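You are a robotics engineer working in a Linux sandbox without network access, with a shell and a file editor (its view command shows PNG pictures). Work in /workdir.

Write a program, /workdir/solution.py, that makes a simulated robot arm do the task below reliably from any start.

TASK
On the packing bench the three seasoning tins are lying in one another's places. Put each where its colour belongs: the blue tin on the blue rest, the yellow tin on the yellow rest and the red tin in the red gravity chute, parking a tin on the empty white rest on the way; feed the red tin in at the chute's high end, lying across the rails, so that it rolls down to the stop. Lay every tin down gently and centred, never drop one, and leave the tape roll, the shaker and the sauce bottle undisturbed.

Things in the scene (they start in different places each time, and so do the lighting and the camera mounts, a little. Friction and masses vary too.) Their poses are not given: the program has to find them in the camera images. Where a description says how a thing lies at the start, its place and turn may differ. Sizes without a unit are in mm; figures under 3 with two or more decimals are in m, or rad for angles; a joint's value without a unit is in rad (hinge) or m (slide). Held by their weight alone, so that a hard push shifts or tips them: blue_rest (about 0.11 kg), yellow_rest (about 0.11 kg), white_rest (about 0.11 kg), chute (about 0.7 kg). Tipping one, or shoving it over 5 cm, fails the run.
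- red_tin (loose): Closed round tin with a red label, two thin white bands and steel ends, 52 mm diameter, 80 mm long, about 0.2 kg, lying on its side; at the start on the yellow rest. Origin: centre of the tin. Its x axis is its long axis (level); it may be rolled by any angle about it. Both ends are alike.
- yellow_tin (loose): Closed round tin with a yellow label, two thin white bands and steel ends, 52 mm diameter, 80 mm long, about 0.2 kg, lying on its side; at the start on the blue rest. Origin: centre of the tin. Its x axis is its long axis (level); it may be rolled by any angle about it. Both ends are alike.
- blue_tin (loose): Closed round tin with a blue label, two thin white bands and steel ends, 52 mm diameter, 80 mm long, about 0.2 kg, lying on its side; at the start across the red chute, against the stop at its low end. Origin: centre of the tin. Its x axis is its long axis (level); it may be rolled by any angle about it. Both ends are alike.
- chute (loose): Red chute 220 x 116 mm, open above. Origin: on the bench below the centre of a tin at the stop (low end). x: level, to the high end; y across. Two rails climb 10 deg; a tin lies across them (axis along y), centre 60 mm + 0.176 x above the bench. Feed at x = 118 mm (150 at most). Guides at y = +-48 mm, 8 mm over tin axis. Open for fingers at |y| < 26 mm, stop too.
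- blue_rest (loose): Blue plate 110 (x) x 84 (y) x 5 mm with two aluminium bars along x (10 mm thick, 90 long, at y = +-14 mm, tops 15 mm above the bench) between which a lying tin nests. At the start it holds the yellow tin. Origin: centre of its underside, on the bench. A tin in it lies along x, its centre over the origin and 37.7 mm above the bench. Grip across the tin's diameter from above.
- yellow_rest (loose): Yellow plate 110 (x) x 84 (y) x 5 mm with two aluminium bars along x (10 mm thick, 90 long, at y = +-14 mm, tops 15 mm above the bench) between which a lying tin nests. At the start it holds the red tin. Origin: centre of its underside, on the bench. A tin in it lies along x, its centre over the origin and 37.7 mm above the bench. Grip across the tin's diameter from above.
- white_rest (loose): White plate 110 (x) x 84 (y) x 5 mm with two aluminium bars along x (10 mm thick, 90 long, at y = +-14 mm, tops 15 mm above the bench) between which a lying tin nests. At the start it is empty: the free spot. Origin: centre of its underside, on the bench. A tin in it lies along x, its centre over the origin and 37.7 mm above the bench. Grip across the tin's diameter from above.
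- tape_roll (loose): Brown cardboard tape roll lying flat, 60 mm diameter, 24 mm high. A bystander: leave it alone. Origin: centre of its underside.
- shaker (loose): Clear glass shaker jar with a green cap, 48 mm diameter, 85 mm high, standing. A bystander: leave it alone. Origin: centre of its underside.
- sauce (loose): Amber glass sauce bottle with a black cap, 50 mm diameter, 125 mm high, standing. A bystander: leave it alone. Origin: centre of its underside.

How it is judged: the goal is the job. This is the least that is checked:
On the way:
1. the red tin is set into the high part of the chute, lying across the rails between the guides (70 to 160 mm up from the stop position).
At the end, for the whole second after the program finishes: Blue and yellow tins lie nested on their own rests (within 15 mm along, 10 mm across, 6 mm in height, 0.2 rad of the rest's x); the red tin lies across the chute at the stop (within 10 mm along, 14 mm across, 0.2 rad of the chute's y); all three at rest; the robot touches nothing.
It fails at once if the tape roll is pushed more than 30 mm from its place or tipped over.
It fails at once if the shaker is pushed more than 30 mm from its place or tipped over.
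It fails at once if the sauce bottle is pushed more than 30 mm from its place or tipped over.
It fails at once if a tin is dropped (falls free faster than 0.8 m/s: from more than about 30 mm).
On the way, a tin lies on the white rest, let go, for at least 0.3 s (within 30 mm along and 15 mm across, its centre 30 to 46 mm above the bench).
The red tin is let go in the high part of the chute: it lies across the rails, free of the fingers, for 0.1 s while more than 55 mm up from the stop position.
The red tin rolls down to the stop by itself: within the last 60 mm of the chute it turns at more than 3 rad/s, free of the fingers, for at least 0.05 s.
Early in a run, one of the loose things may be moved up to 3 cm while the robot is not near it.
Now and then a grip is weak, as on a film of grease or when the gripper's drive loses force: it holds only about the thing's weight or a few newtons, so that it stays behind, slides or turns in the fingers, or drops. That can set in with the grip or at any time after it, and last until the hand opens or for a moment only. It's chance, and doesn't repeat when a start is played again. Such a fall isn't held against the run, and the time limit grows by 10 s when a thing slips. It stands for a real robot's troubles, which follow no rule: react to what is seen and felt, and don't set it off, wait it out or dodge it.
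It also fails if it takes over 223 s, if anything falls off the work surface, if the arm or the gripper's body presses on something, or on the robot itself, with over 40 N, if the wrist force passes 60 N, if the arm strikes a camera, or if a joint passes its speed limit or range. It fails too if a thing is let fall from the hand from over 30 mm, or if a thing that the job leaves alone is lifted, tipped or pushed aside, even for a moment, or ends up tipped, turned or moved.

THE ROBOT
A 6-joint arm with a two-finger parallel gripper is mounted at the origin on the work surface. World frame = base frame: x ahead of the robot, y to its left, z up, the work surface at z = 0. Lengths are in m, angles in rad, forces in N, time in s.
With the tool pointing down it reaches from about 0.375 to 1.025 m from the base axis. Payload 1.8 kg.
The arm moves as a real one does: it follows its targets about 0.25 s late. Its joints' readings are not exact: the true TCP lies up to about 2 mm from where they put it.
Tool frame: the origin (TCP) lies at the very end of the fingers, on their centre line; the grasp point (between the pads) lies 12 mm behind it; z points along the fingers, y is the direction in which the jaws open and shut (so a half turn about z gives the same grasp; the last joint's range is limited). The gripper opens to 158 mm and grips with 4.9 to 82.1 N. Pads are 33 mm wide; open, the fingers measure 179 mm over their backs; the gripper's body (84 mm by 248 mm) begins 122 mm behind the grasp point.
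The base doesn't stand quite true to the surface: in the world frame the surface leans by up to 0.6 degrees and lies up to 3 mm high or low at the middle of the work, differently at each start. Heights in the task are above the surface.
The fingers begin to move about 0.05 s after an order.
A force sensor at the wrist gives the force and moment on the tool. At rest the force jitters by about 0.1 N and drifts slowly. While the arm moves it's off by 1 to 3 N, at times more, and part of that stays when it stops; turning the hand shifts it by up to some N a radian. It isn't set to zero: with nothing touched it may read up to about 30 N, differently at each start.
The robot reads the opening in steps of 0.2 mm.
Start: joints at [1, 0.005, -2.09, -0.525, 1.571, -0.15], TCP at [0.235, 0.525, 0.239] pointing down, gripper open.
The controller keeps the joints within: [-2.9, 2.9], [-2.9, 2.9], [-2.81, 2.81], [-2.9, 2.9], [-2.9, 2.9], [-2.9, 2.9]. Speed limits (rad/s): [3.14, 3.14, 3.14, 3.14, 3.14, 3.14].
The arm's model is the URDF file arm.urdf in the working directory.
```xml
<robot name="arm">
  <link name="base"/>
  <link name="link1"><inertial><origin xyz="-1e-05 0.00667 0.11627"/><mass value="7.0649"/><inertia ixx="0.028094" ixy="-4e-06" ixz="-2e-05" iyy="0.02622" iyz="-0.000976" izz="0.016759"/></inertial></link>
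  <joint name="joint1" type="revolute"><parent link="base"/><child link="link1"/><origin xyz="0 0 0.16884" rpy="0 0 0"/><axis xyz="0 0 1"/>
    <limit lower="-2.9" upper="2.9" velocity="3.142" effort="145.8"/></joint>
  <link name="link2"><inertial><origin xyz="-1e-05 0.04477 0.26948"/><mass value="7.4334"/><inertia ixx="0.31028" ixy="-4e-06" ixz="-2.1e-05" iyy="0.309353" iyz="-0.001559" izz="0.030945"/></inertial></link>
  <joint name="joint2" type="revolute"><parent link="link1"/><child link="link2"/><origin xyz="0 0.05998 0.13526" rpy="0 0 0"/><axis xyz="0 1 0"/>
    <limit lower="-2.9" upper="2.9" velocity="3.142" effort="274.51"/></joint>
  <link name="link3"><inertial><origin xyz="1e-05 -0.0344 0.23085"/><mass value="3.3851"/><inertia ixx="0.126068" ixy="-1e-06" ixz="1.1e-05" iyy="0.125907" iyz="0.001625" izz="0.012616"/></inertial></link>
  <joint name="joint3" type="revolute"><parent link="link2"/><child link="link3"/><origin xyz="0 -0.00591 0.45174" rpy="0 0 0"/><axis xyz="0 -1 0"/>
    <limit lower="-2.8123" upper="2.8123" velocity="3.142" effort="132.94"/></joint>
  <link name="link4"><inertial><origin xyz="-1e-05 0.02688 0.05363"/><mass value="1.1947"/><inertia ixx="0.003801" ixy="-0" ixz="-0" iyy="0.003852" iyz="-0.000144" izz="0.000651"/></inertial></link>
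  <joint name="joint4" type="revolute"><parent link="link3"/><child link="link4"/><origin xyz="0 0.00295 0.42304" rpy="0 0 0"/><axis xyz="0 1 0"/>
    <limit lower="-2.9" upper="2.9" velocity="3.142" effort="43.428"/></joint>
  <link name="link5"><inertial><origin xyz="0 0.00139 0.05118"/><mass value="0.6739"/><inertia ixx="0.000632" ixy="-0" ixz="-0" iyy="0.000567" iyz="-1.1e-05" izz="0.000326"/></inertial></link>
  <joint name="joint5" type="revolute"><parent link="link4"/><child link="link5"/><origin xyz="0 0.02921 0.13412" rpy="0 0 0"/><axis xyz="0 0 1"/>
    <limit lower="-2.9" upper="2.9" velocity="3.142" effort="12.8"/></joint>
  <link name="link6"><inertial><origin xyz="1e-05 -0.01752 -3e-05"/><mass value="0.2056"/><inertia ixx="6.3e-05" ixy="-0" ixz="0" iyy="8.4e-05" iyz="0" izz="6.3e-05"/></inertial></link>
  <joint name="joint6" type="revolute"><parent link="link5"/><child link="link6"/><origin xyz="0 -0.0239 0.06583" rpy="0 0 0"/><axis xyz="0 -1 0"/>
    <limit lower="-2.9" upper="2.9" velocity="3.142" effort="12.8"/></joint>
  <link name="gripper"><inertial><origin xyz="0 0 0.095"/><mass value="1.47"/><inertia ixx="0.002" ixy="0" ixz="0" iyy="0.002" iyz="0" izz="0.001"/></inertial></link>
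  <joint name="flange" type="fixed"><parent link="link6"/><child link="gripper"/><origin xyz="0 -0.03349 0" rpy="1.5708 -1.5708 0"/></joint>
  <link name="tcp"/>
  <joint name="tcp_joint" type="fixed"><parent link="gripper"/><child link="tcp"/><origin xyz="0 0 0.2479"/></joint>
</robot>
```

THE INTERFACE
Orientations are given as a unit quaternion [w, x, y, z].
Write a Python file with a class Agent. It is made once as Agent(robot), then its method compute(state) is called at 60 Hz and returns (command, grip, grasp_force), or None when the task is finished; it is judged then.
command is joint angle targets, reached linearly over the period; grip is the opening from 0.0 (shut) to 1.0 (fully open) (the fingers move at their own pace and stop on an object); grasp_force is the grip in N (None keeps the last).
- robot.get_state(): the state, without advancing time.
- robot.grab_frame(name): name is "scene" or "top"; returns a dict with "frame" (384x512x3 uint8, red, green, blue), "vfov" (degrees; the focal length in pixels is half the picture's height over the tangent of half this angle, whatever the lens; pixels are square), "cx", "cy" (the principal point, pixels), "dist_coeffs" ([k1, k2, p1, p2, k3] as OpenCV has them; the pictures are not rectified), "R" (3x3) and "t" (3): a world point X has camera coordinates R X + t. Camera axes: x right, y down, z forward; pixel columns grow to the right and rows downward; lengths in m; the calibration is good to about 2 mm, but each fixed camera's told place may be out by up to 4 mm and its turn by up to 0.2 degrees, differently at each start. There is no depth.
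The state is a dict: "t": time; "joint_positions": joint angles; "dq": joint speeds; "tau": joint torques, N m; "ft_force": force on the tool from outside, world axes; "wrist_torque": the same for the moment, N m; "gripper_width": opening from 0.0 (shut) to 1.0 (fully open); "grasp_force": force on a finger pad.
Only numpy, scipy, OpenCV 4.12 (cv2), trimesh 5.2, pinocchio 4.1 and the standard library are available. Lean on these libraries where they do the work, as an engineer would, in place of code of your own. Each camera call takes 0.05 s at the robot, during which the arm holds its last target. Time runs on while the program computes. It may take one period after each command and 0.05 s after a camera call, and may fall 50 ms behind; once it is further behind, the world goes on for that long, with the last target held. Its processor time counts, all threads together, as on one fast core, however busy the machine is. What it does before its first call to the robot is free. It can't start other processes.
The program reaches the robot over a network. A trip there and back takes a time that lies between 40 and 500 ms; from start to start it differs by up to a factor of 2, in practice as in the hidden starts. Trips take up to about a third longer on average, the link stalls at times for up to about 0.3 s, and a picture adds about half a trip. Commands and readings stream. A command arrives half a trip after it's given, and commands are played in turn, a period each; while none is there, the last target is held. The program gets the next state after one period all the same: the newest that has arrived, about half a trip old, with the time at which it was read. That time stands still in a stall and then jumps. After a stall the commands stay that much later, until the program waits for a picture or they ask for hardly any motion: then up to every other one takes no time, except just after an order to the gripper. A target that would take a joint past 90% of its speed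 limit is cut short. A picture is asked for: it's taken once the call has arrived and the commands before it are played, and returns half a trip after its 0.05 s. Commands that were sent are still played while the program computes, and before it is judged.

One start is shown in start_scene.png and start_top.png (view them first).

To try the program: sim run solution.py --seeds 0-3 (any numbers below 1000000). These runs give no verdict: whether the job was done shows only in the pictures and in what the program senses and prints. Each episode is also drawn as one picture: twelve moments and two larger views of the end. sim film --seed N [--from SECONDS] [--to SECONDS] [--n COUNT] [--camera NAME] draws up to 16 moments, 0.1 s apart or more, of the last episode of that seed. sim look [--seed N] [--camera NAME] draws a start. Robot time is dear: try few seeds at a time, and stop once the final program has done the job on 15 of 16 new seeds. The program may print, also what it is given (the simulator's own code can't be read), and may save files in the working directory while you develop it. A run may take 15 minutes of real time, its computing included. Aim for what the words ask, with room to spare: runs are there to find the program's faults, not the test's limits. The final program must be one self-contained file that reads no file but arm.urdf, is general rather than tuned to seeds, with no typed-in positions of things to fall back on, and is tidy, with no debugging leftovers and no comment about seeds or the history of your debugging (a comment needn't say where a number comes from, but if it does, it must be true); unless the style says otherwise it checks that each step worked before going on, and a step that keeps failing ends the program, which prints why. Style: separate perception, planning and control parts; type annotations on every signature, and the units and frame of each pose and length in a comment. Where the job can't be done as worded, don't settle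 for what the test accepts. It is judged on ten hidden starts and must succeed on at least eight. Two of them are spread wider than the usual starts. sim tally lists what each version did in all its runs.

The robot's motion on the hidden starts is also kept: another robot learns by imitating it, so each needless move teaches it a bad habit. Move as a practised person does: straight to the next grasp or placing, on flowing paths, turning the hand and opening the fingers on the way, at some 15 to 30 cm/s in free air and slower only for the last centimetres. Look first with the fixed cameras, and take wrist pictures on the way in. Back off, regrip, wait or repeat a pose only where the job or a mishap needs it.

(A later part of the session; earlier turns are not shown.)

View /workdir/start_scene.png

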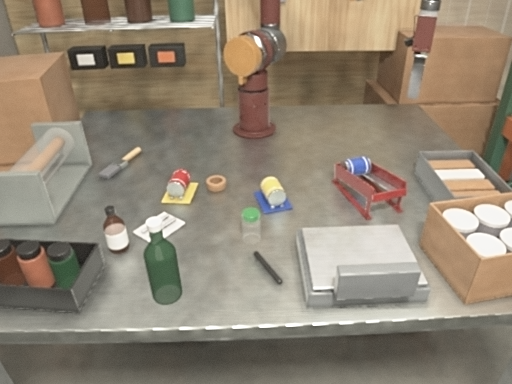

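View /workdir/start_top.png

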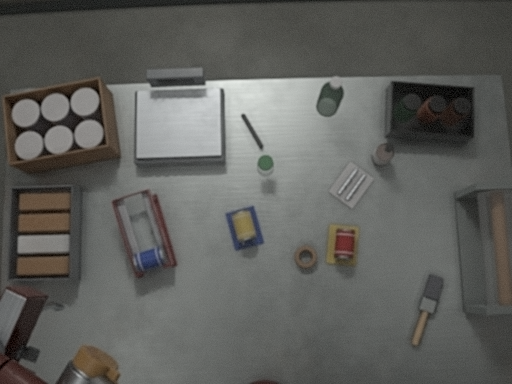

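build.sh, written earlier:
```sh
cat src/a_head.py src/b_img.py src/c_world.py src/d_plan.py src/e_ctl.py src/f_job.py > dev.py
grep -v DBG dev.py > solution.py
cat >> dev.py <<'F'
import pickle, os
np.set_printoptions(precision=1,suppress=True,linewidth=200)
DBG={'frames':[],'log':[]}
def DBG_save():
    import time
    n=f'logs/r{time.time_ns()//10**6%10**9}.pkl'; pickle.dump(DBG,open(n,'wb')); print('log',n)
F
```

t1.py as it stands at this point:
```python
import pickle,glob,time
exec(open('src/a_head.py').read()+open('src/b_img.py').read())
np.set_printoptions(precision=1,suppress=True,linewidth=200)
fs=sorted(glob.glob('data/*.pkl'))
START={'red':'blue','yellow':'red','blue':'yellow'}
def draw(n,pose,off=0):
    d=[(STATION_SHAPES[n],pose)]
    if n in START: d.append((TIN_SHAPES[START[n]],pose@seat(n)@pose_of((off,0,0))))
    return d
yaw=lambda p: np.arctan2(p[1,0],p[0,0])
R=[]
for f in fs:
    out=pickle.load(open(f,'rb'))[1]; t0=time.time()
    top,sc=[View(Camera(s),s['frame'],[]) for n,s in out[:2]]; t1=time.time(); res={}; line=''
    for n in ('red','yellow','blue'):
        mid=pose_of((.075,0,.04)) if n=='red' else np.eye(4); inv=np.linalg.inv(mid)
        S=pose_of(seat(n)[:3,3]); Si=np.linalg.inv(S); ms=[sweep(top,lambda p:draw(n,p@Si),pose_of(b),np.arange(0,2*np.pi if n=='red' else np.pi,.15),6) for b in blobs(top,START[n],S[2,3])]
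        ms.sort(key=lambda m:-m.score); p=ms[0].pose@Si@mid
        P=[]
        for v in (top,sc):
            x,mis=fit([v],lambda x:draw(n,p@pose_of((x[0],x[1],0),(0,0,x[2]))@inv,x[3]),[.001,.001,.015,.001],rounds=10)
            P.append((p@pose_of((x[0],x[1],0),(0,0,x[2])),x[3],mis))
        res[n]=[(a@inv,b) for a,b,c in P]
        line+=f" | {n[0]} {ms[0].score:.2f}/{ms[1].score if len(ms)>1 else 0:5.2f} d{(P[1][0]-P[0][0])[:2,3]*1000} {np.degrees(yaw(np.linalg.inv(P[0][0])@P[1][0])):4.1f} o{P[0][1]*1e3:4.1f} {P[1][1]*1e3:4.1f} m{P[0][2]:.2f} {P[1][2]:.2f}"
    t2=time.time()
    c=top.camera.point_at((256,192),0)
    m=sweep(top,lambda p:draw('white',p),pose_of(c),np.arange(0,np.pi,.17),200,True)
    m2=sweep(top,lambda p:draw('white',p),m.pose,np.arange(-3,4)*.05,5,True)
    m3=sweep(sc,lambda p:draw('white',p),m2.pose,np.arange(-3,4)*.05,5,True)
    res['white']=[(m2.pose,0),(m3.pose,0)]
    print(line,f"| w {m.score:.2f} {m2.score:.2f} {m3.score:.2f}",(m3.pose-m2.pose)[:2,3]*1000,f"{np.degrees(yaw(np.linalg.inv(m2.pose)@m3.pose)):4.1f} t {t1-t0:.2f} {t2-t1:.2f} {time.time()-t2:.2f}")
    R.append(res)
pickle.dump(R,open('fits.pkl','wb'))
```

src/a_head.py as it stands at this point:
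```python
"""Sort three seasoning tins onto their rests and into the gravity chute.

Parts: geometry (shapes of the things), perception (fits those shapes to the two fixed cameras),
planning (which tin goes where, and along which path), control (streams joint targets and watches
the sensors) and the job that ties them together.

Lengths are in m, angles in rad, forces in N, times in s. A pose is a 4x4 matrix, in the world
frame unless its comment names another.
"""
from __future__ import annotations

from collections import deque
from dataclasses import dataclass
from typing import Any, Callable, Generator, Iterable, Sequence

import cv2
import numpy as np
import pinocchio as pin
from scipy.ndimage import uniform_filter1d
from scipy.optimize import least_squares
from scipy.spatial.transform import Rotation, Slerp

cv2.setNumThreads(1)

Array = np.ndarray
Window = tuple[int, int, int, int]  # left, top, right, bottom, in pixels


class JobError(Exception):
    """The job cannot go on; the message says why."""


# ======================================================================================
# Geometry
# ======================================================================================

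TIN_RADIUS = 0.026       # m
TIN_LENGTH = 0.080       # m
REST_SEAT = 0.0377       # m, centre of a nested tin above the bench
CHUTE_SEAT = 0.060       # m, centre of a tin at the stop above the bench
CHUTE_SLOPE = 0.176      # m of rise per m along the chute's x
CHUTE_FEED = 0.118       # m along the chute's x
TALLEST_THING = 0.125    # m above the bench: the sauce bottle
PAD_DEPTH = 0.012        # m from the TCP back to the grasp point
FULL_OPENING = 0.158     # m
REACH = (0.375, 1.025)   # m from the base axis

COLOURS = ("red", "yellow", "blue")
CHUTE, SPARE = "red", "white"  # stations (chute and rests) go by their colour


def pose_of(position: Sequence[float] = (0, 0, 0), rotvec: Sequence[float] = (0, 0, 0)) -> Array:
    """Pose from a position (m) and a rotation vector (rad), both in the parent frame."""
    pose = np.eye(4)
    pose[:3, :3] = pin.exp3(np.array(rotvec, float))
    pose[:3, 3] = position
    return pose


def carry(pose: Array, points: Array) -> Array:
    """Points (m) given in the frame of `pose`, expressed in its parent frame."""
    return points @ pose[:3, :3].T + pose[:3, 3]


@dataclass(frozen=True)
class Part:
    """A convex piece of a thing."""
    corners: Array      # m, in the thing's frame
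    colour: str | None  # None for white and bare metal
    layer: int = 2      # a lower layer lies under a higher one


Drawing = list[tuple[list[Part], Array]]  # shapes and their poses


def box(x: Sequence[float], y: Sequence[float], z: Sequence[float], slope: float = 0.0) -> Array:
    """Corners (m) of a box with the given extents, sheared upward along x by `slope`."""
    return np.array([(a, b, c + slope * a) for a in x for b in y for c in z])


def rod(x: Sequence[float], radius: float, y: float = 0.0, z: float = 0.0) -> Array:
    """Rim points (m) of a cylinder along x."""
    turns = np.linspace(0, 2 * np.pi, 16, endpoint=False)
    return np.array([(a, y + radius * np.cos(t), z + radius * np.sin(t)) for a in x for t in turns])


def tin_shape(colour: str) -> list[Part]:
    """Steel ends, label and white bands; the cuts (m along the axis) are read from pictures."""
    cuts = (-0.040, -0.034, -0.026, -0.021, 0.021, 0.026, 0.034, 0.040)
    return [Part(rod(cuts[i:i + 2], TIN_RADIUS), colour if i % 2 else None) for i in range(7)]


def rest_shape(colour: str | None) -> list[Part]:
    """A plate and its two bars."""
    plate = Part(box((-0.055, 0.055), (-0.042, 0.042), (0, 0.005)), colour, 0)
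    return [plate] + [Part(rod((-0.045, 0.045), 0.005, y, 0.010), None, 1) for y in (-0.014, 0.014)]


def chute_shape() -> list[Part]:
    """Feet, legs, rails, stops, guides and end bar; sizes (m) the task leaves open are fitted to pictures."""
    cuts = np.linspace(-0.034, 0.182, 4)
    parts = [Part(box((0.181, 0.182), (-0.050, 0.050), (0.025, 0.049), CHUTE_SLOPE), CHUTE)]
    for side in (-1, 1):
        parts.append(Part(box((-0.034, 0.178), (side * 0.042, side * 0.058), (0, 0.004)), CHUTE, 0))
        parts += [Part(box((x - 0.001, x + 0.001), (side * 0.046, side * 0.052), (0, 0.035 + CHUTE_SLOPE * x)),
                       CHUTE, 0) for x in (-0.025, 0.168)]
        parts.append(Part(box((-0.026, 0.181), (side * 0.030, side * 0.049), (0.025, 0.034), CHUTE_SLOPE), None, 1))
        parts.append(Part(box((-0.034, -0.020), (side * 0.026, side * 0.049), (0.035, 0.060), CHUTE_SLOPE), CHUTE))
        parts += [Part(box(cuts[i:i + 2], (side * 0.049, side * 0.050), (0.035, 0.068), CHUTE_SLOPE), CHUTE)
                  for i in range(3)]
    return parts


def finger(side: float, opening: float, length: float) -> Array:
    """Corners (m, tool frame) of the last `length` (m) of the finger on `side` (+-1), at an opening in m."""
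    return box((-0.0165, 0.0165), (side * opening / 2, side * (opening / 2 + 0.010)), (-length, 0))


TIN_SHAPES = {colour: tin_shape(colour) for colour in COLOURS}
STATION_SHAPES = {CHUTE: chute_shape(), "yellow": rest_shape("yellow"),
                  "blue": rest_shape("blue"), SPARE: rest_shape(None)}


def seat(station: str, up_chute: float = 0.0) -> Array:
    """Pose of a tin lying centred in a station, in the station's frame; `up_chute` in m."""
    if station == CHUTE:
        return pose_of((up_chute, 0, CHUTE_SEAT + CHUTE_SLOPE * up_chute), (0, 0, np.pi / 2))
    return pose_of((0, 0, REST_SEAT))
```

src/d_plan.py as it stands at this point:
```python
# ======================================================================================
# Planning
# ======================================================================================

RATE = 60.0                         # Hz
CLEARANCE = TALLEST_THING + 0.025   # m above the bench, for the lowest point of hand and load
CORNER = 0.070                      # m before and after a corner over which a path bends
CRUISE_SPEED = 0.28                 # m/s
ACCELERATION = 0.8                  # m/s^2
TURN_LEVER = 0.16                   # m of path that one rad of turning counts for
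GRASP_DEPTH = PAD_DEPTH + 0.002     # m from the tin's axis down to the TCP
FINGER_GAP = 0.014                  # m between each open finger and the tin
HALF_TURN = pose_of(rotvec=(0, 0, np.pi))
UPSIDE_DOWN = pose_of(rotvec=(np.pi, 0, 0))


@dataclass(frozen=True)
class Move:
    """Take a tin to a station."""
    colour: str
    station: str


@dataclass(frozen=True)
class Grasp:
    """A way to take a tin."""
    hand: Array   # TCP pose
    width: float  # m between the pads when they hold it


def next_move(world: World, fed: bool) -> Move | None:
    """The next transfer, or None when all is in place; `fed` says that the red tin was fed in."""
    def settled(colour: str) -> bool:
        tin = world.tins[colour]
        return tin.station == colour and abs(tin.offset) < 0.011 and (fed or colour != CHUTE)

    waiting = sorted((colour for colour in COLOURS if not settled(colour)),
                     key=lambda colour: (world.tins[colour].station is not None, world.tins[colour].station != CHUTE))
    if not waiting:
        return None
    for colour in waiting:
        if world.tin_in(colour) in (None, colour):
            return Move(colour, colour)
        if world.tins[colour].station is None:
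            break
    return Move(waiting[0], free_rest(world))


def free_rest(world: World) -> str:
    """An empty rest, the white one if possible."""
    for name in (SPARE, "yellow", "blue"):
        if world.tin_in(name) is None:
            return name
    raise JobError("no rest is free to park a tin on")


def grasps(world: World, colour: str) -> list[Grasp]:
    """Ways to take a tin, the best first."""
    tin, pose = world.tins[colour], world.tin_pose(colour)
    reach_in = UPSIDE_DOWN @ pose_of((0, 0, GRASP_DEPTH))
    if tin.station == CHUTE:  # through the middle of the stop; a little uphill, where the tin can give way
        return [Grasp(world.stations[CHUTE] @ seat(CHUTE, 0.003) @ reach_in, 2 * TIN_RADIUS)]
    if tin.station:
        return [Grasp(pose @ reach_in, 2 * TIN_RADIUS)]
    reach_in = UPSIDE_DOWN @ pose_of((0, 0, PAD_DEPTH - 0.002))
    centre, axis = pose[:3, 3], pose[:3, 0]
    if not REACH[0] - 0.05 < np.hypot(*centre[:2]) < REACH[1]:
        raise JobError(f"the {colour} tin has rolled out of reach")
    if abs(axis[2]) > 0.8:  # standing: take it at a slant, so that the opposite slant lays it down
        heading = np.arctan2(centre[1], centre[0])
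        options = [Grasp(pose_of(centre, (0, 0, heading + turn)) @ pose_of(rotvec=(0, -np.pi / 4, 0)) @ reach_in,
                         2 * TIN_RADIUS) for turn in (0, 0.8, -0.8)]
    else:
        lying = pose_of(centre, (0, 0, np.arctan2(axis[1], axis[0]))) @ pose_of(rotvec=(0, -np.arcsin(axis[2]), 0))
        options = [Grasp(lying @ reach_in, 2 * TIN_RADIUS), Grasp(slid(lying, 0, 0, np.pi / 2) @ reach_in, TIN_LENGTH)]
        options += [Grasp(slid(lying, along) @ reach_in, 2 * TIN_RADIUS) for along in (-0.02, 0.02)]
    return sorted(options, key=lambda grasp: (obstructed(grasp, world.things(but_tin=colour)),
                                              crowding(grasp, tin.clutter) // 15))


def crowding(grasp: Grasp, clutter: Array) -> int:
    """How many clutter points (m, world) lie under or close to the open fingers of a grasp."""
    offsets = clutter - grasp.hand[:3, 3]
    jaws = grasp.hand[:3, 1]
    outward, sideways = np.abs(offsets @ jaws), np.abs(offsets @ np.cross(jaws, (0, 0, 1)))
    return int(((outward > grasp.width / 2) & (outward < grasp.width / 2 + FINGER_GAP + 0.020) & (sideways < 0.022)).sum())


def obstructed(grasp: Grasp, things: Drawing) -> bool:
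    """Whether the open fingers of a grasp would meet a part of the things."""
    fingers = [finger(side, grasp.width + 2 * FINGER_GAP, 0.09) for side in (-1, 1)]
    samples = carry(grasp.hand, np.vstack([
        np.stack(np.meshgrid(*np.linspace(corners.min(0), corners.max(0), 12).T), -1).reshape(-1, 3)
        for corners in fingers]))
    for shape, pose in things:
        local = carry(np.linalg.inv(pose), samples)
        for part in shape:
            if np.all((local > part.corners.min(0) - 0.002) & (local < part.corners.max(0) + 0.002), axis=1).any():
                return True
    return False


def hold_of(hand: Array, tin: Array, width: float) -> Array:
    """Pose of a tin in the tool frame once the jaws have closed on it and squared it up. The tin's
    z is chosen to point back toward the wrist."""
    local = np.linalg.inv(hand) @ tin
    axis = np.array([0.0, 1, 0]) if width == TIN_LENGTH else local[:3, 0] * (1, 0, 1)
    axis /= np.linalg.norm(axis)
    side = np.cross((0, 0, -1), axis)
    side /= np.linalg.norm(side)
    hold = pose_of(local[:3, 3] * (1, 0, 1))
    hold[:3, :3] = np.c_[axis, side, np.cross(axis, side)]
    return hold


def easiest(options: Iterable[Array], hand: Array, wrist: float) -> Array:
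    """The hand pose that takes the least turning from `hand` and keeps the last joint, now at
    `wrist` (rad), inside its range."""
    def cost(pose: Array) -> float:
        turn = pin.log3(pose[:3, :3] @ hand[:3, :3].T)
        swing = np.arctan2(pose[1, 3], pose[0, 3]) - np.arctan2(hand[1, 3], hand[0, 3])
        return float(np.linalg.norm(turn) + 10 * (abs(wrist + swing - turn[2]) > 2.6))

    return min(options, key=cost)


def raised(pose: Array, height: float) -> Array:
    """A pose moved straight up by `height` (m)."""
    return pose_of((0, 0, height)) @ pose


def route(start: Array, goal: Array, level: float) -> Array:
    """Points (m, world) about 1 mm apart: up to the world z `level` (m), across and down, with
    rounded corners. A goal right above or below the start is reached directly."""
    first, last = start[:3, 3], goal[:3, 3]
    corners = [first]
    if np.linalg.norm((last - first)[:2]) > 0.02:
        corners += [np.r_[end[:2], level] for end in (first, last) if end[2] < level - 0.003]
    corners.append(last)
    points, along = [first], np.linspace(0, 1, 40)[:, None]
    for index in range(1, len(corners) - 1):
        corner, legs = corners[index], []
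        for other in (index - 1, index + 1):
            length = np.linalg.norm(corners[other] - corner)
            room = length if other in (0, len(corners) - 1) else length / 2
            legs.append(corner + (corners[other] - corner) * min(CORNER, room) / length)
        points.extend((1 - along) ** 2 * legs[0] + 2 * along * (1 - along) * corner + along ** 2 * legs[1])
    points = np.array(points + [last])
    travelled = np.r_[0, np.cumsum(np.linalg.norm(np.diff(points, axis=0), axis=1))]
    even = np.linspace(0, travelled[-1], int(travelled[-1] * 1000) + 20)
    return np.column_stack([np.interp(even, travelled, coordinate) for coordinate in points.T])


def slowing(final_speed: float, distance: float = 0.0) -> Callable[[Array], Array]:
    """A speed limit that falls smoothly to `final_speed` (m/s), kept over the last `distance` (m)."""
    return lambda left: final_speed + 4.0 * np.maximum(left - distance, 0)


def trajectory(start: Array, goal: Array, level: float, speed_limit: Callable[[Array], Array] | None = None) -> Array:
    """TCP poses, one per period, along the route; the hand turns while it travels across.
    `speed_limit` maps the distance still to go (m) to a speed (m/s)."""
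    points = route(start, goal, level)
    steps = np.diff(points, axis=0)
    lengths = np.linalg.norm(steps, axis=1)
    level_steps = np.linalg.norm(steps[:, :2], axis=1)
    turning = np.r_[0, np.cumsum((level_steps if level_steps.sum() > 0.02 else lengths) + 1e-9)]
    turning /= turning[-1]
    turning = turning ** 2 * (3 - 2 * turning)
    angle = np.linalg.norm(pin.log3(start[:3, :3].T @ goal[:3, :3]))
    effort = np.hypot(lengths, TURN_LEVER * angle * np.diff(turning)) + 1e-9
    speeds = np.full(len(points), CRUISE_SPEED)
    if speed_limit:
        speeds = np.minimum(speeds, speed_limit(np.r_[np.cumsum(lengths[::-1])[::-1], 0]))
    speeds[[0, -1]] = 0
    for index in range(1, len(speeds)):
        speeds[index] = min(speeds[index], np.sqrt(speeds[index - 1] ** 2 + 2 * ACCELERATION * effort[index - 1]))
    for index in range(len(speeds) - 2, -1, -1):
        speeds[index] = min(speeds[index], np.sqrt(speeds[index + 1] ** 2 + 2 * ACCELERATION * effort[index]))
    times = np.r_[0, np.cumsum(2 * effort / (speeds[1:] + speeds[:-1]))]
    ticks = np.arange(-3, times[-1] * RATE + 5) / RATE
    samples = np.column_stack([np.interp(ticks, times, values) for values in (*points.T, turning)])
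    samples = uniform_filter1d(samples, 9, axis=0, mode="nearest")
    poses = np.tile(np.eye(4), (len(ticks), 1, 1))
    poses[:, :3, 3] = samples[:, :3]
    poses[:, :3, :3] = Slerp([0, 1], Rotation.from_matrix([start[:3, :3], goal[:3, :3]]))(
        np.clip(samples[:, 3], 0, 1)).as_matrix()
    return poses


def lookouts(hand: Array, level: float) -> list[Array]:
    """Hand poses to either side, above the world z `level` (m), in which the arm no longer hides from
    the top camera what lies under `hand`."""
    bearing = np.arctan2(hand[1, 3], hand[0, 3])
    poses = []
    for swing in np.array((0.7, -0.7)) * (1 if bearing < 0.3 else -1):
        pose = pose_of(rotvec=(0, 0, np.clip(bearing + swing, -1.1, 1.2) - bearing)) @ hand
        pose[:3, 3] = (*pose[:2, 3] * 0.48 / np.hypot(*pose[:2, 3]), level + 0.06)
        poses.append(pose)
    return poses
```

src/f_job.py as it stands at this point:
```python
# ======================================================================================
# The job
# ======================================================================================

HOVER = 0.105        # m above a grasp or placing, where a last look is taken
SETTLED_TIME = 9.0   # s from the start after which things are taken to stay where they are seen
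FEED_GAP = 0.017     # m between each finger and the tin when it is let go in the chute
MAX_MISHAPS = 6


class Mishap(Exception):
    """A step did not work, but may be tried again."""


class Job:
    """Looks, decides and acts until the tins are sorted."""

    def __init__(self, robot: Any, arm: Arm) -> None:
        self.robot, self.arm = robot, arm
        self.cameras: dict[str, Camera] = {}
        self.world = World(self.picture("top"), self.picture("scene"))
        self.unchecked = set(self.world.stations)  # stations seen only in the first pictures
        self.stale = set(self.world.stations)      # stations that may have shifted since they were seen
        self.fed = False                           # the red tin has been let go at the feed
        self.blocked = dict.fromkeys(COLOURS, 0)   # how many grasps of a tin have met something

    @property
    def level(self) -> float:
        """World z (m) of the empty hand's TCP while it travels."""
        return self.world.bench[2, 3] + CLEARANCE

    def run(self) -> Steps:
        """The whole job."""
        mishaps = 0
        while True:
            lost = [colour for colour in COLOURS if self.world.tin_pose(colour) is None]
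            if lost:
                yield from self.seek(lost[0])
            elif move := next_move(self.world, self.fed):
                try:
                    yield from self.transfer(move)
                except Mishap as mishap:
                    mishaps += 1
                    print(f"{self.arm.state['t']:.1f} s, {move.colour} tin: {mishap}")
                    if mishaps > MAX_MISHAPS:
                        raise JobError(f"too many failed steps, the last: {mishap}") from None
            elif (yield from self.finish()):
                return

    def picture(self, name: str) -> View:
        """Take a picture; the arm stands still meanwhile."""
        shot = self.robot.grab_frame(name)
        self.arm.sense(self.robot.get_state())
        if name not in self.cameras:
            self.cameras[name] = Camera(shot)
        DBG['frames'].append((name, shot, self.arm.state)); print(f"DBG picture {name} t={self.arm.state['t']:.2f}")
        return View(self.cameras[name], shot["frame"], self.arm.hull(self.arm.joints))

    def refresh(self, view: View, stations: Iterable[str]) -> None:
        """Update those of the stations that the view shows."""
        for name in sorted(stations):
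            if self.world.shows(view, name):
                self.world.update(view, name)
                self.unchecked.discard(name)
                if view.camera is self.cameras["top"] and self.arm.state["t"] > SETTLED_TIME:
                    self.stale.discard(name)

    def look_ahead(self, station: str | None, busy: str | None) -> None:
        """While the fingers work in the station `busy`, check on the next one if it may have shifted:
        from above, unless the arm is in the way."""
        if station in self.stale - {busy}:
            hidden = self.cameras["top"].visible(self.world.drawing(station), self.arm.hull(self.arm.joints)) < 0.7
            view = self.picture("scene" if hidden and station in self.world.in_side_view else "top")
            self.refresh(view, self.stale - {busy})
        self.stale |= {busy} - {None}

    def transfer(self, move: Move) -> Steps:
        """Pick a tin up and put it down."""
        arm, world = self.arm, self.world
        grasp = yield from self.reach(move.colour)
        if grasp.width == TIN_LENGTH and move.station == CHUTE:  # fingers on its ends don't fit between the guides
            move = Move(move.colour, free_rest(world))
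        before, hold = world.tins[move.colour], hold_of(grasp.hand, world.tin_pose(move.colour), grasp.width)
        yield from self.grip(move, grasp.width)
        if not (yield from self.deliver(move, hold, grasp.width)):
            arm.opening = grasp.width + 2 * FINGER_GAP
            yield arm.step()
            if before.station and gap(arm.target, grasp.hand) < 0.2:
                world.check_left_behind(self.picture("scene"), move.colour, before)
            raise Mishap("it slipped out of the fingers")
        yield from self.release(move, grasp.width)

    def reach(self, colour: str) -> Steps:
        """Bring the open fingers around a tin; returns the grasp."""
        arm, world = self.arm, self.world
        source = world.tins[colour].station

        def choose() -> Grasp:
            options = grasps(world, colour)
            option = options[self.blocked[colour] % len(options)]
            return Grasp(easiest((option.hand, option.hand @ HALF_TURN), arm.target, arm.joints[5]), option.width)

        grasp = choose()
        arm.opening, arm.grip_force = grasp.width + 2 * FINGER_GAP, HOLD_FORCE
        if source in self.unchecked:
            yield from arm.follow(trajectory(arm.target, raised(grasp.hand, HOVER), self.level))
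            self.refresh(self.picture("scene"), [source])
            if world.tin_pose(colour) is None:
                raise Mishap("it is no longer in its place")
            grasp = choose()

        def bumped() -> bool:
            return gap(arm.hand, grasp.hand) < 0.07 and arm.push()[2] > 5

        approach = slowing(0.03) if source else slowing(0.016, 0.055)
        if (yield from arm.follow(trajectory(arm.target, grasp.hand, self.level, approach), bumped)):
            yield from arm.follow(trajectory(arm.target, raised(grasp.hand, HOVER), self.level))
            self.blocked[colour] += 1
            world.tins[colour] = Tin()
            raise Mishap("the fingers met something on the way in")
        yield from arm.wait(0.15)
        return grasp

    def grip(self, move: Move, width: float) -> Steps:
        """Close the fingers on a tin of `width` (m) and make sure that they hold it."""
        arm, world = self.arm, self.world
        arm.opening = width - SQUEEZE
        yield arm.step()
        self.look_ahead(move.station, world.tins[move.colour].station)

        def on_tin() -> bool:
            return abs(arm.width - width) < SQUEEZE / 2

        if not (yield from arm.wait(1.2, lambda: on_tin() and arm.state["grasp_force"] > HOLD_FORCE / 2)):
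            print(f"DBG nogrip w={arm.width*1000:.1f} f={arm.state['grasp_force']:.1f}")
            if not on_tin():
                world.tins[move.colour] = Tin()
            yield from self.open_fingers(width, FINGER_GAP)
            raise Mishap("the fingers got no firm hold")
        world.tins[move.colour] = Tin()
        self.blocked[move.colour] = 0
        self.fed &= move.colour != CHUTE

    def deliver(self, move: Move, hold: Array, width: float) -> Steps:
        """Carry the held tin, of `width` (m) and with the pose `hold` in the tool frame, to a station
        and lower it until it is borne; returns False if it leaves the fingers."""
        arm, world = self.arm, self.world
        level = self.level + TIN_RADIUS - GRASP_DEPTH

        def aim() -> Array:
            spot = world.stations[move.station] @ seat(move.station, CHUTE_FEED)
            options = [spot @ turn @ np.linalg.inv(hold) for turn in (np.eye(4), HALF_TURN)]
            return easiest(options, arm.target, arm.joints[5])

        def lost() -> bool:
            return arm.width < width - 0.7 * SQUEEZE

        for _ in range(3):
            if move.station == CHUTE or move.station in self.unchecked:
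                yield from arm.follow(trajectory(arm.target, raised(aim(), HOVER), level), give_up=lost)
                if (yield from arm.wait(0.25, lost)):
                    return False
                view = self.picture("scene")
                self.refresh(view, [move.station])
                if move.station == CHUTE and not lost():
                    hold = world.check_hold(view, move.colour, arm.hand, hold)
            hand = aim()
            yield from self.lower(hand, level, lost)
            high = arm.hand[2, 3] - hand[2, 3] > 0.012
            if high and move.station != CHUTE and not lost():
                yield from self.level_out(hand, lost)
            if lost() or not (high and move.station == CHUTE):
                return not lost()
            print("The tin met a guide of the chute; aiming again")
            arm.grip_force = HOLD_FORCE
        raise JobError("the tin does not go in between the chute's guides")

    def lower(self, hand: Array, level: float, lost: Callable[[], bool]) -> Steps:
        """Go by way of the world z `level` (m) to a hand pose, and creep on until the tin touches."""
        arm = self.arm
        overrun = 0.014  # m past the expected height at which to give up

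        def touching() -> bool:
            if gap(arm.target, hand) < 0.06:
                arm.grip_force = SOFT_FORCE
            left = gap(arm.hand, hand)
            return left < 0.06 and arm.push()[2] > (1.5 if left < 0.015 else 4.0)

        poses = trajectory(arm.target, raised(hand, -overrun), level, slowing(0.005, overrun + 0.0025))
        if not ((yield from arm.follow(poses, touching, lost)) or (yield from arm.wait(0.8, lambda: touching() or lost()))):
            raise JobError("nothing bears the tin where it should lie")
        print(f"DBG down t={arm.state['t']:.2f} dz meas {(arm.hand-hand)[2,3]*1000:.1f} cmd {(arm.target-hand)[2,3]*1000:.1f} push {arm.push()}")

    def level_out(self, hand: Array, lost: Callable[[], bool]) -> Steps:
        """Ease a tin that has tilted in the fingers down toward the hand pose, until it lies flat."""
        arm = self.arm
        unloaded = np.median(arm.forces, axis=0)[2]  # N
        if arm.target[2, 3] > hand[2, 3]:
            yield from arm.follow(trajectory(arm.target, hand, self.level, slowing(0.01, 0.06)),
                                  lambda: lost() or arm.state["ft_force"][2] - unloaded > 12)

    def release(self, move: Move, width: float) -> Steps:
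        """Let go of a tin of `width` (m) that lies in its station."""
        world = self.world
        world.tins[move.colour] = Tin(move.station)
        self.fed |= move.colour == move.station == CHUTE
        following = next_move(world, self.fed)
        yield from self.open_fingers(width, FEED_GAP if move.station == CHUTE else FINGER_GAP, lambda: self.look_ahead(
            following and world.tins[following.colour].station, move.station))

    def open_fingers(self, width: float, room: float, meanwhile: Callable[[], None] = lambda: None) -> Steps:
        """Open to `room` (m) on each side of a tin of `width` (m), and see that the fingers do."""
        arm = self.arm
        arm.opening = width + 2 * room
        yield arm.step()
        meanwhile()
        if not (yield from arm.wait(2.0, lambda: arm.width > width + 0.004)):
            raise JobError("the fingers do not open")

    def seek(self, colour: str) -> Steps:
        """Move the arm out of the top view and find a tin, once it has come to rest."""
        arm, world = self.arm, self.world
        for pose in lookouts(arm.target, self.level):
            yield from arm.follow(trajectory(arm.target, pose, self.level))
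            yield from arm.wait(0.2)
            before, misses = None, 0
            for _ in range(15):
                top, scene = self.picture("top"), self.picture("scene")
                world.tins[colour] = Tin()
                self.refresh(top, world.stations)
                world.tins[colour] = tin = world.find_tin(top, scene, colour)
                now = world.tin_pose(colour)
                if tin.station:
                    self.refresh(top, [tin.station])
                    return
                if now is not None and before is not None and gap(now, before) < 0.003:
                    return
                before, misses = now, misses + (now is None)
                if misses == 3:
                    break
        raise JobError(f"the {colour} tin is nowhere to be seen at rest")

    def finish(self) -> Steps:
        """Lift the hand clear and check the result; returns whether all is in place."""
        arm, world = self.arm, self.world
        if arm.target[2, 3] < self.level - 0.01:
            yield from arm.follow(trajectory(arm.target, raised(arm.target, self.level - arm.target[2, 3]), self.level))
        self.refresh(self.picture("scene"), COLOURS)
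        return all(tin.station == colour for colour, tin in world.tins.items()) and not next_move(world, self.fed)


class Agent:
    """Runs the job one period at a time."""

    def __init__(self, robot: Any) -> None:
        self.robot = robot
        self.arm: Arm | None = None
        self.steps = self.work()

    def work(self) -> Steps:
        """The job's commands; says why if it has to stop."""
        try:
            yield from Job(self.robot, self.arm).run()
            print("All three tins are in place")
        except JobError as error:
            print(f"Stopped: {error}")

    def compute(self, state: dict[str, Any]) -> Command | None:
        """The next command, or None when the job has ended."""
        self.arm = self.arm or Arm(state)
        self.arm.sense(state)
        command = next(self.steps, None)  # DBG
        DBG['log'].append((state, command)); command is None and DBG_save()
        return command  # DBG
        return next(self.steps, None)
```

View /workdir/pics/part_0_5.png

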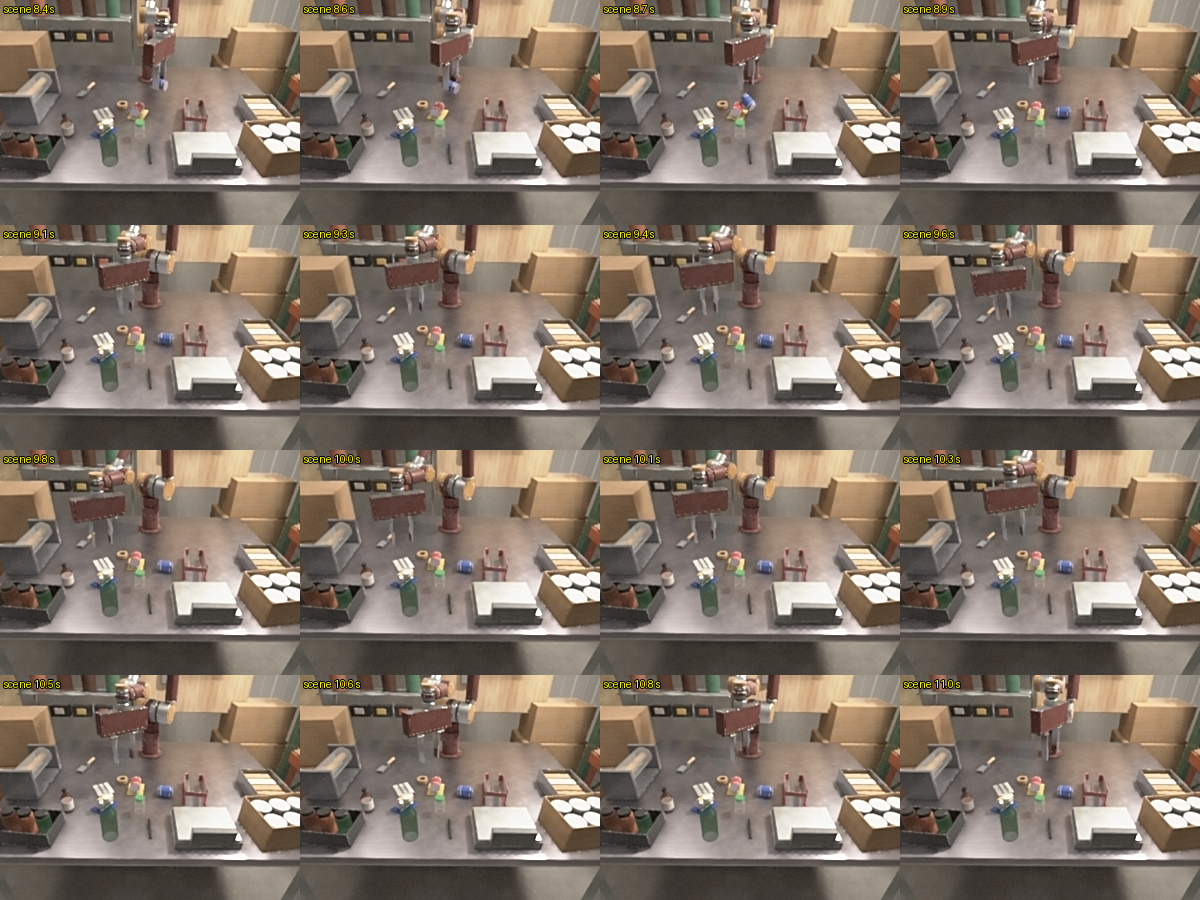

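```bash
cd /workdir; python - <<'E'
def rep(s,a,b):
    assert a in s,a
    return s.replace(a,b)
s=open('src/a_head.py').read()
s=rep(s,"from scipy.spatial.transform","from scipy.spatial import ConvexHull\nfrom scipy.spatial.transform")
open('src/a_head.py','w').write(s)
s=open('src/d_plan.py').read()
s=rep(s,'''            if np.all((local > part.corners.min(0) - 0.002) & (local < part.corners.max(0) + 0.002), axis=1).any():
''','''            faces = ConvexHull(part.corners).equations
            if (local @ faces[:, :3].T + faces[:, 3]).max(1).min() < 0.003:
''')
s=rep(s,'''    for shape, pose in things:
        local''','''    for shape, pose in (thing for thing in things if gap(thing[1], grasp.hand) < 0.3):
        local''')
s=rep(s,'''def next_move(world: World, fed: bool) -> Move | None:
    """The next transfer, or None when all is in place; `fed` says that the red tin was fed in."""''','''def next_move(world: World, fed: bool, parked: bool) -> Move | None:
    """The next transfer, or None when all is in place. `fed` says that the red tin has been fed into
    the chute, and `parked` that a tin has lain on the white rest."""''')
s=rep(s,'''    for colour in waiting:
        if world.tin_in''','''    for colour in waiting if parked or world.tin_in(SPARE) else ():
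        if world.tin_in''')
a=s.index("def route("); b=s.index("    points, along = [first]")
s=s[:a]+'''def angle_between(first: Array, second: Array) -> float:
    """Angle (rad) of the turn from one pose to another."""
    return float(np.linalg.norm(pin.log3(first[:3, :3].T @ second[:3, :3])))


def route(start: Array, goal: Array, level: float) -> Array:
    """Points (m, world) about 1 mm apart: up to the world z `level` (m), across and down, with
    rounded corners. A goal about above or below the start is reached directly."""
    first, last = start[:3, 3], goal[:3, 3]
    apart, drop = np.linalg.norm((last - first)[:2]), first[2] - last[2]
    if angle_between(start, goal) < 0.15 and apart < max(0.004, 0.25 * abs(drop)):
        between = [np.r_[last[:2], first[2] - drop / 4]] if drop > 0.04 else []  # line up early
    else:
        between = [np.r_[end[:2], level] for end in (first, last) if end[2] < level - 0.003][:2 if apart > 0.001 else 1]
    corners = [first, *between, last]
'''+s[b:]
s=rep(s,'''    steps = np.diff(points, axis=0)
    lengths = np.linalg.norm(steps, axis=1)
    level_steps = np.linalg.norm(steps[:, :2], axis=1)
    turning = np.r_[0, np.cumsum((level_steps if level_steps.sum() > 0.02 else lengths) + 1e-9)]
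''','''    lengths = np.linalg.norm(np.diff(points, axis=0), axis=1)
    aloft = np.clip((points[1:, 2] - level + 0.05) / 0.04, 0, 1)
    turning = np.r_[0, np.cumsum(lengths * aloft + 1e-9)]
''')
s=rep(s,'''    angle = np.linalg.norm(pin.log3(start[:3, :3].T @ goal[:3, :3]))
    effort = np.hypot(lengths, TURN_LEVER * angle * np.diff(turning)) + 1e-9
''','''    effort = np.hypot(lengths, TURN_LEVER * angle_between(start, goal) * np.diff(turning)) + 1e-9
''')
s=rep(s,"the hand turns while it travels across","the hand turns while it is aloft")
a=s.index("def lookouts(")
s=s[:a]+'''def lookouts(hand: Array, spot: Array, level: float) -> list[Array]:
    """Hand poses above the world z `level` (m), the nearer to `hand` first, in which the arm is to one
    side of the pose `spot` as the top camera sees it."""
    hand_bearing, spot_bearing = (np.arctan2(pose[1, 3], pose[0, 3]) for pose in (hand, spot))
    bearings = sorted((spot_bearing + 0.7, spot_bearing - 0.7),
                      key=lambda bearing: abs(bearing - hand_bearing) + abs(bearing) / 2)
    poses = [pose_of(rotvec=(0, 0, np.clip(bearing, -1.1, 1.2) - hand_bearing)) @ hand for bearing in bearings]
    for pose in poses:
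        pose[:3, 3] = (*pose[:2, 3] * 0.48 / np.hypot(*pose[:2, 3]), level + 0.06)
    return poses


'''
open('src/d_plan.py','w').write(s)

s=open('src/f_job.py').read()
s=rep(s,"MAX_MISHAPS = 6","MAX_MISHAPS = 6\nMAX_ROUNDS = 24      # transfers and searches")
s=rep(s,'''        self.blocked =''','''        self.parked = False                        # a tin has been let go on the white rest
        self.last_seen = {colour: self.world.tin_pose(colour) for colour in COLOURS}  # where to seek a lost tin
        self.blocked =''')
s=rep(s,'''        while True:
            lost =''','''        for _ in range(MAX_ROUNDS):
            lost =''')
s=rep(s,'''            elif (yield from self.finish()):
                return
''','''            elif (yield from self.finish()):
                return
        raise JobError("the tins do not stay where they are put")
''')
s=s.replace("next_move(self.world, self.fed)","next_move(self.world, self.fed, self.parked)").replace("next_move(world, self.fed)","next_move(world, self.fed, self.parked)")
s=rep(s,'''        if not (yield from self.deliver(move, hold, grasp.width)):
''','''        excess = yield from self.deliver(move, hold, grasp.width)
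        if excess is None:
''')
s=rep(s,'''        yield from self.release(move, grasp.width)
''','''        yield from self.release(move, grasp.width)
        if abs(excess) > 0.008:
            world.tins[move.colour] = Tin()
            raise Mishap("it did not come down at the height of its seat")
''')
s=rep(s,'''        arm.opening, arm.grip_force = grasp.width + 2 * FINGER_GAP, HOLD_FORCE
        if source in self.unchecked:
            yield from arm.follow(trajectory(arm.target, raised(grasp.hand, HOVER), self.level))
''','''        arm.grip_force = HOLD_FORCE
        if source in self.unchecked:
            yield from self.travel(raised(grasp.hand, HOVER), grasp.width)
''')
s=rep(s,"and arm.push()[2] > 5","and arm.push()[2] > (8 if source else 5)")
s=rep(s,"(yield from arm.follow(trajectory(arm.target, grasp.hand, self.level, approach), bumped))","(yield from self.travel(grasp.hand, grasp.width, approach, bumped))")
s=rep(s,'''    def grip(self''','''    def travel(self, goal: Array, width: float, speed_limit: Callable[[Array], Array] | None = None,
               stop: Callable[[], bool] = lambda: False) -> Steps:
        """Move the empty hand to a pose, readying the fingers for a tin of `width` (m) once they are
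        clear of the last one; returns whether `stop` cut the motion short."""
        poses = trajectory(self.arm.target, goal, self.level, speed_limit)
        clear = np.argmax(poses[:, 2, 3] > self.level - 0.04)
        yield from self.arm.follow(poses[:clear])
        self.arm.opening = width + 2 * FINGER_GAP
        return (yield from self.arm.follow(poses[clear:], stop))

    def grip(self''')
s=rep(s,'''        and lower it until it is borne; returns False if it leaves the fingers."""''','''        and lower it until it is borne. Returns how far (m) above the expected height that was, or None
        if it left the fingers."""''')
s=rep(s,'''            return arm.width < width - 0.7 * SQUEEZE
''','''            if arm.width < width - 0.7 * SQUEEZE:
                return True
            self.last_seen[move.colour] = arm.hand
            return False
''')
s=rep(s,"                    return False\n                view","                    return None\n                view")
a=s.index("            high = arm.hand"); b=s.index('            print("The tin met')
s=s[:a]+'''            high = arm.hand[2, 3] - hand[2, 3] > 0.012
            if high and move.station != CHUTE and not lost():
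                yield from self.level_out(hand, lost)
            if lost():
                return None
            if not high or move.station != CHUTE:
                return arm.hand[2, 3] - hand[2, 3]
'''+s[b:]
s=rep(s,"(1.5 if left < 0.015 else 4.0)","(1.5 if left < 0.007 or arm.hand[2, 3] < hand[2, 3] else 4.5)")
s=rep(s,'''- unloaded > 12)
''','''- unloaded > 12)
        yield from arm.wait(0.6, lost)
''')
s=rep(s,"        following = next_move","        self.parked |= move.station == SPARE\n        following = next_move")
s=rep(s,"lookouts(arm.target, self.level)","lookouts(arm.target, self.last_seen[colour], self.level)")
s=rep(s,'''                if tin.station:
''','''                if tin.station:
                    self.parked |= tin.station == SPARE
''')
s=rep(s,"misses == 3","misses == 2")
s=rep(s,'''        self.refresh(self.picture("scene"), COLOURS)
''','''        if self.stale - {SPARE}:
            self.refresh(self.picture("scene"), self.stale - {SPARE})
''')
open('src/f_job.py','w').write(s)
E
sh build.sh; cat > sum.sh <<'E'
grep -vE "DBG (find (red|yellow|blue|white) (\[[-0-9., ]*\]$|[0-9])|align|picture)|printed:" | sed 's/ *DBG / /; s/peaks (.*): //'
E
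sim run dev.py --seeds 6-11 | sh sum.sh
```

```text
seed 6: ran (39.03 s, 1.37 s of it while the program computed)
  {'wrist_N': 11.24, 'joint_speed': 0.34}
 update red top=False score 0.88 shift [0. 0.]  blue 1.10 offset 2.3
 update blue top=True score 0.79 shift [0.1 0.1]  yellow 1.18 offset 2.7
 update white top=True score 0.56 shift [-0.1  0.1]  
 update yellow top=True score 0.78 shift [-0.  -0.1]  red 1.14 offset 0.9
 down t=9.53 dz meas 0.9 cmd -1.6 push [-0.5 -0.   1.6]
 update blue top=True score 0.66 shift [0.1 0.1]  yellow 1.22 offset 2.8
 update red top=True score 0.80 shift [-2.7 -0.5]  
 update yellow top=True score 0.78 shift [0.1 0.1]  red 1.15 offset 0.9
 update red top=False score 0.88 shift [0. 0.]  
 held red [-1.9  0.5  1.  -9.6] misfit 0.12
 down t=20.14 dz meas -0.9 cmd -3.1 push [-0.8 -0.1  1.5]
 update red top=True score 0.89 shift [-0.4  0.7]  red 1.40 offset 1.1
 update white top=True score 0.91 shift [ 0.1 -0.2]  blue 1.07 offset -0.8
 update yellow top=True score 0.95 shift [ 1.2 -1.5]  
 down t=28.31 dz meas 2.8 cmd 0.1 push [-0.1  0.8  2. ]
 update blue top=True score 0.76 shift [-0.7  0.7]  
 update yellow top=True score 0.95 shift [ 1.5 -2.3]  yellow 1.10 offset -0.8
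 down t=35.62 dz meas 0.0 cmd -2.6 push [-0.2 -0.3  1.7]
 update blue top=False score 0.79 shift [0. 0.]  blue 0.99 offset 0.0
    All three tins are in place
    log logs/r219621931.pkl
seed 7: ran (41.79 s, 1.32 s of it while the program computed)
  {'wrist_N': 15.54, 'joint_speed': 0.53}
 update red top=False score 0.89 shift [0. 0.]  blue 1.09 offset 3.1
 update blue top=True score 0.85 shift [0.1 0.2]  yellow 1.10 offset -0.0
 update white top=True score 0.60 shift [ 0.  -0.2]  
 update yellow top=True score 0.82 shift [-0.1 -0. ]  red 1.18 offset 1.2
 down t=11.10 dz meas -0.0 cmd -3.5 push [-0.3 -0.2  1.6]
 update blue top=False score 0.94 shift [0. 0.]  yellow 1.16 offset -0.0
 update red top=False score 0.90 shift [0. 0.]  
 update yellow top=False score 0.89 shift [0. 0.]  red 1.15 offset 1.2
 update blue top=True score 0.85 shift [-0.2 -0. ]  yellow 1.11 offset 0.3
 update red top=True score 0.75 shift [-2.5 -0.3]  
 update white top=True score 0.83 shift [-0.  -0.8]  blue 1.15 offset 1.0
 update red top=False score 0.87 shift [0. 0.]  
 held red [-1.6 -2.8 -0.7 25.1] misfit 0.22
 down t=20.33 dz meas 1.4 cmd -1.9 push [-0.8 -0.3  2.2]
 update red top=True score 0.85 shift [1.7 1.1]  red 1.14 offset 0.4
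 update yellow top=True score 0.95 shift [-0.3 -0. ]  
 down t=29.60 dz meas 3.0 cmd -0.8 push [-0.7 -0.3  1.5]
 update blue top=True score 0.96 shift [-2.2  2.5]  
 down t=37.80 dz meas -0.2 cmd -4.1 push [0.1 0.1 1.8]
 update blue top=False score 0.96 shift [0. 0.]  blue 1.26 offset 0.0
 update yellow top=False score 0.94 shift [0. 0.]  yellow 1.11 offset 0.0
    All three tins are in place
    log logs/r219622194.pkl
seed 8: ran (39.95 s, 1.25 s of it while the program computed)
  {'wrist_N': 14.33, 'joint_speed': 0.45}
 update red top=False score 0.91 shift [0. 0.]  blue 1.30 offset 0.9
 update blue top=True score 0.77 shift [-0.  -0.1]  yellow 1.17 offset 2.0
 update white top=True score 0.69 shift [-0. -0.]  
 update yellow top=True score 0.78 shift [0.3 0. ]  red 1.10 offset 2.7
 down t=11.23 dz meas -0.5 cmd -4.1 push [-0.2  1.3  3.3]
 update blue top=True score 0.47 shift [-0.3 -0.7]  yellow 1.15 offset 1.5
 update red top=True score 0.68 shift [-0.  -0.5]  
 update yellow top=True score 0.77 shift [-0. -0.]  red 1.11 offset 2.6
 update red top=False score 0.93 shift [0. 0.]  
 held red [  0.7  -1.    0.1 -38.3] misfit 0.20
 down t=21.69 dz meas 1.0 cmd -2.6 push [-1.  -0.3  1.5]
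 update red top=True score 0.84 shift [0.4 0.5]  red 1.28 offset -0.9
 update white top=True score 0.90 shift [-0.1 -0.3]  blue 1.04 offset -3.4
 update yellow top=True score 0.88 shift [-0.3  0.1]  
 down t=29.04 dz meas 7.6 cmd 1.2 push [-0.3  1.9  5.7]
 update blue top=False score 0.44 shift [0. 0.]  
 update yellow top=False score 0.84 shift [0. 0.]  yellow 1.02 offset 0.0
 down t=36.36 dz meas 0.4 cmd -2.4 push [-0.4  0.1  1.8]
 update blue top=False score 0.63 shift [0. 0.]  blue 0.93 offset 0.0
 update yellow top=False score 0.88 shift [0. 0.]  yellow 1.11 offset 0.0
    All three tins are in place
    log logs/r219624109.pkl
seed 9: ran (37.58 s, 1.35 s of it while the program computed)
  {'wrist_N': 10.66, 'joint_speed': 0.58}
 update red top=False score 0.87 shift [0. 0.]  blue 0.95 offset 0.7
 update blue top=True score 0.79 shift [-0.1  0. ]  yellow 1.11 offset 2.4
 update white top=True score 0.77 shift [0.2 0.1]  
 update yellow top=True score 0.84 shift [-0.1  0. ]  red 1.12 offset -3.6
 down t=10.18 dz meas 1.5 cmd -1.2 push [ 0.  -0.1  1.7]
 update blue top=True score 0.80 shift [ 0.1 -0.2]  yellow 1.07 offset 2.6
 update red top=True score 0.75 shift [-0.1  0. ]  
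 update yellow top=True score 0.81 shift [-0.1 -0.1]  red 1.16 offset -3.5
 update red top=False score 0.85 shift [0. 0.]  
 held red [ 2.2 -2.4  2.2 89.4] misfit 0.28
 down t=19.23 dz meas -0.7 cmd -3.0 push [-0.9 -0.4  1.7]
 update red top=True score 0.82 shift [-0.7  0.7]  red 1.24 offset 2.5
 update white top=True score 0.92 shift [ 0.3 -0.6]  blue 1.04 offset 0.7
 update yellow top=True score 0.95 shift [1.6 2.3]  
 down t=26.72 dz meas 2.0 cmd -0.8 push [-0.3  0.4  1.7]
 update blue top=True score 0.89 shift [ 0.6 -1. ]  
 update yellow top=True score 0.96 shift [ 1.5 -0.4]  yellow 1.13 offset -3.4
 down t=34.34 dz meas -1.0 cmd -3.4 push [-0.7 -0.1  1.8]
 update blue top=False score 0.92 shift [0. 0.]  blue 1.00 offset 0.0
    All three tins are in place
    log logs/r219619164.pkl
seed 10: ran (37.98 s, 1.39 s of it while the program computed)
  {'wrist_N': 13.84, 'joint_speed': 0.36}
 update red top=False score 0.67 shift [0. 0.]  blue 0.94 offset 2.8
 update blue top=True score 0.81 shift [-0.2 -0.1]  yellow 1.21 offset -0.9
 update white top=True score 0.61 shift [0.3 0.5]  
 update yellow top=True score 0.81 shift [ 0.1 -0.1]  red 1.21 offset 1.9
 down t=9.97 dz meas 5.9 cmd 1.0 push [-0.2  0.2  2.4]
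 update blue top=True score 0.56 shift [0.8 0.2]  yellow 1.20 offset -1.6
 update red top=True score 0.30 shift [0.4 1.1]  
 update yellow top=True score 0.81 shift [ 0.1 -0. ]  red 1.16 offset 1.9
 update red top=False score 0.54 shift [0. 0.]  
 held red [  1.   -1.4   0.9 -13.4] misfit 0.13
 down t=19.58 dz meas 2.1 cmd -0.9 push [-0.7 -0.4  1.8]
 update red top=True score 0.81 shift [-3.8  0. ]  red 1.25 offset 0.5
 update yellow top=True score 0.94 shift [-0.4  1.4]  
 down t=26.70 dz meas 2.0 cmd -1.4 push [-0.1 -0.1  1.5]
 update blue top=True score 0.94 shift [-1.6  0.3]  
 update white top=True score 0.92 shift [ 0.1 -0.4]  blue 1.12 offset 1.7
 down t=34.21 dz meas -0.1 cmd -3.3 push [-0.1 -0.2  1.6]
 update blue top=False score 0.96 shift [0. 0.]  blue 1.01 offset 0.0
 update yellow top=False score 0.97 shift [0. 0.]  yellow 1.13 offset 0.0
    All three tins are in place
    log logs/r219647268.pkl
seed 11: ran (45.76 s, 1.52 s of it while the program computed)
  {'wrist_N': 13.86, 'joint_speed': 0.38}
 update red top=False score 0.88 shift [0. 0.]  blue 1.41 offset 0.9
 update blue top=True score 0.77 shift [-0.2  0. ]  yellow 1.15 offset -0.9
 update white top=True score 0.67 shift [-0.2  0. ]  
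 update yellow top=True score 0.82 shift [-0. -0.]  red 1.09 offset -2.0
 down t=10.23 dz meas 3.9 cmd 0.6 push [-0.1 -0.1  1.7]
 update red top=True score 0.85 shift [-4.5 -0.2]  
 update yellow top=True score 0.82 shift [0.1 0.1]  red 1.11 offset -2.2
 update red top=False score 0.86 shift [0. 0.]  
 held red [-3.   3.4 -5.8  1. ] misfit 0.25
 down t=18.97 dz meas 2.5 cmd -1.2 push [-0.6 -0.   1.7]
 update blue top=True score 0.79 shift [0.1 0. ]  yellow 1.14 offset -0.8
 update white top=True score 0.94 shift [-0.1 -1.9]  blue 1.16 offset 0.3
 update yellow top=True score 0.97 shift [ 0.1 -1. ]  
 down t=24.84 dz meas 58.5 cmd 138.3 push [-0.8 -0.9 -0.7]
    25.4 s, yellow tin: it slipped out of the fingers
 update blue top=True score 0.10 shift [0. 0.]  
 update red top=True score 0.83 shift [-0.8  0.4]  red 1.24 offset 0.3
 update white top=True score 0.95 shift [0. 0.]  blue 1.17 offset 0.0
 update yellow top=True score 0.94 shift [0.2 0.1]  
 find yellow [ 342.2 -259.6   39.4] axis [-0.9  0.4 -0.1] misfit 0.06 score 0.94
 find yellow [ 342.1 -259.9   37.5] axis [-0.9  0.4 -0.1] misfit 0.06 score 0.94
 find yellow [ 329.3 -255.1   49.4] axis [ 0.1 -0.1 -1. ] misfit 0.35 score 0.65
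 update blue top=True score 0.81 shift [-0.1  0.3]  yellow 1.15 offset 1.1
 down t=34.92 dz meas 0.9 cmd -2.3 push [-0.3 -0.1  1.8]
 update yellow top=True score 0.97 shift [ 0.5 -0.2]  yellow 1.08 offset 0.7
 down t=42.32 dz meas -0.6 cmd -3.2 push [-0.2  0.5  1.9]
    All three tins are in place
    log logs/r219658442.pkl
seed 6 drawn, picture: /workdir/pics/film_37_6.png
seed 7 drawn, picture: /workdir/pics/film_37_7.png
seed 8 drawn, picture: /workdir/pics/film_37_8.png
seed 9 drawn, picture: /workdir/pics/film_37_9.png
seed 10 drawn, picture: /workdir/pics/film_37_10.png
seed 11 drawn, picture: /workdir/pics/film_37_11.png
6 run
```

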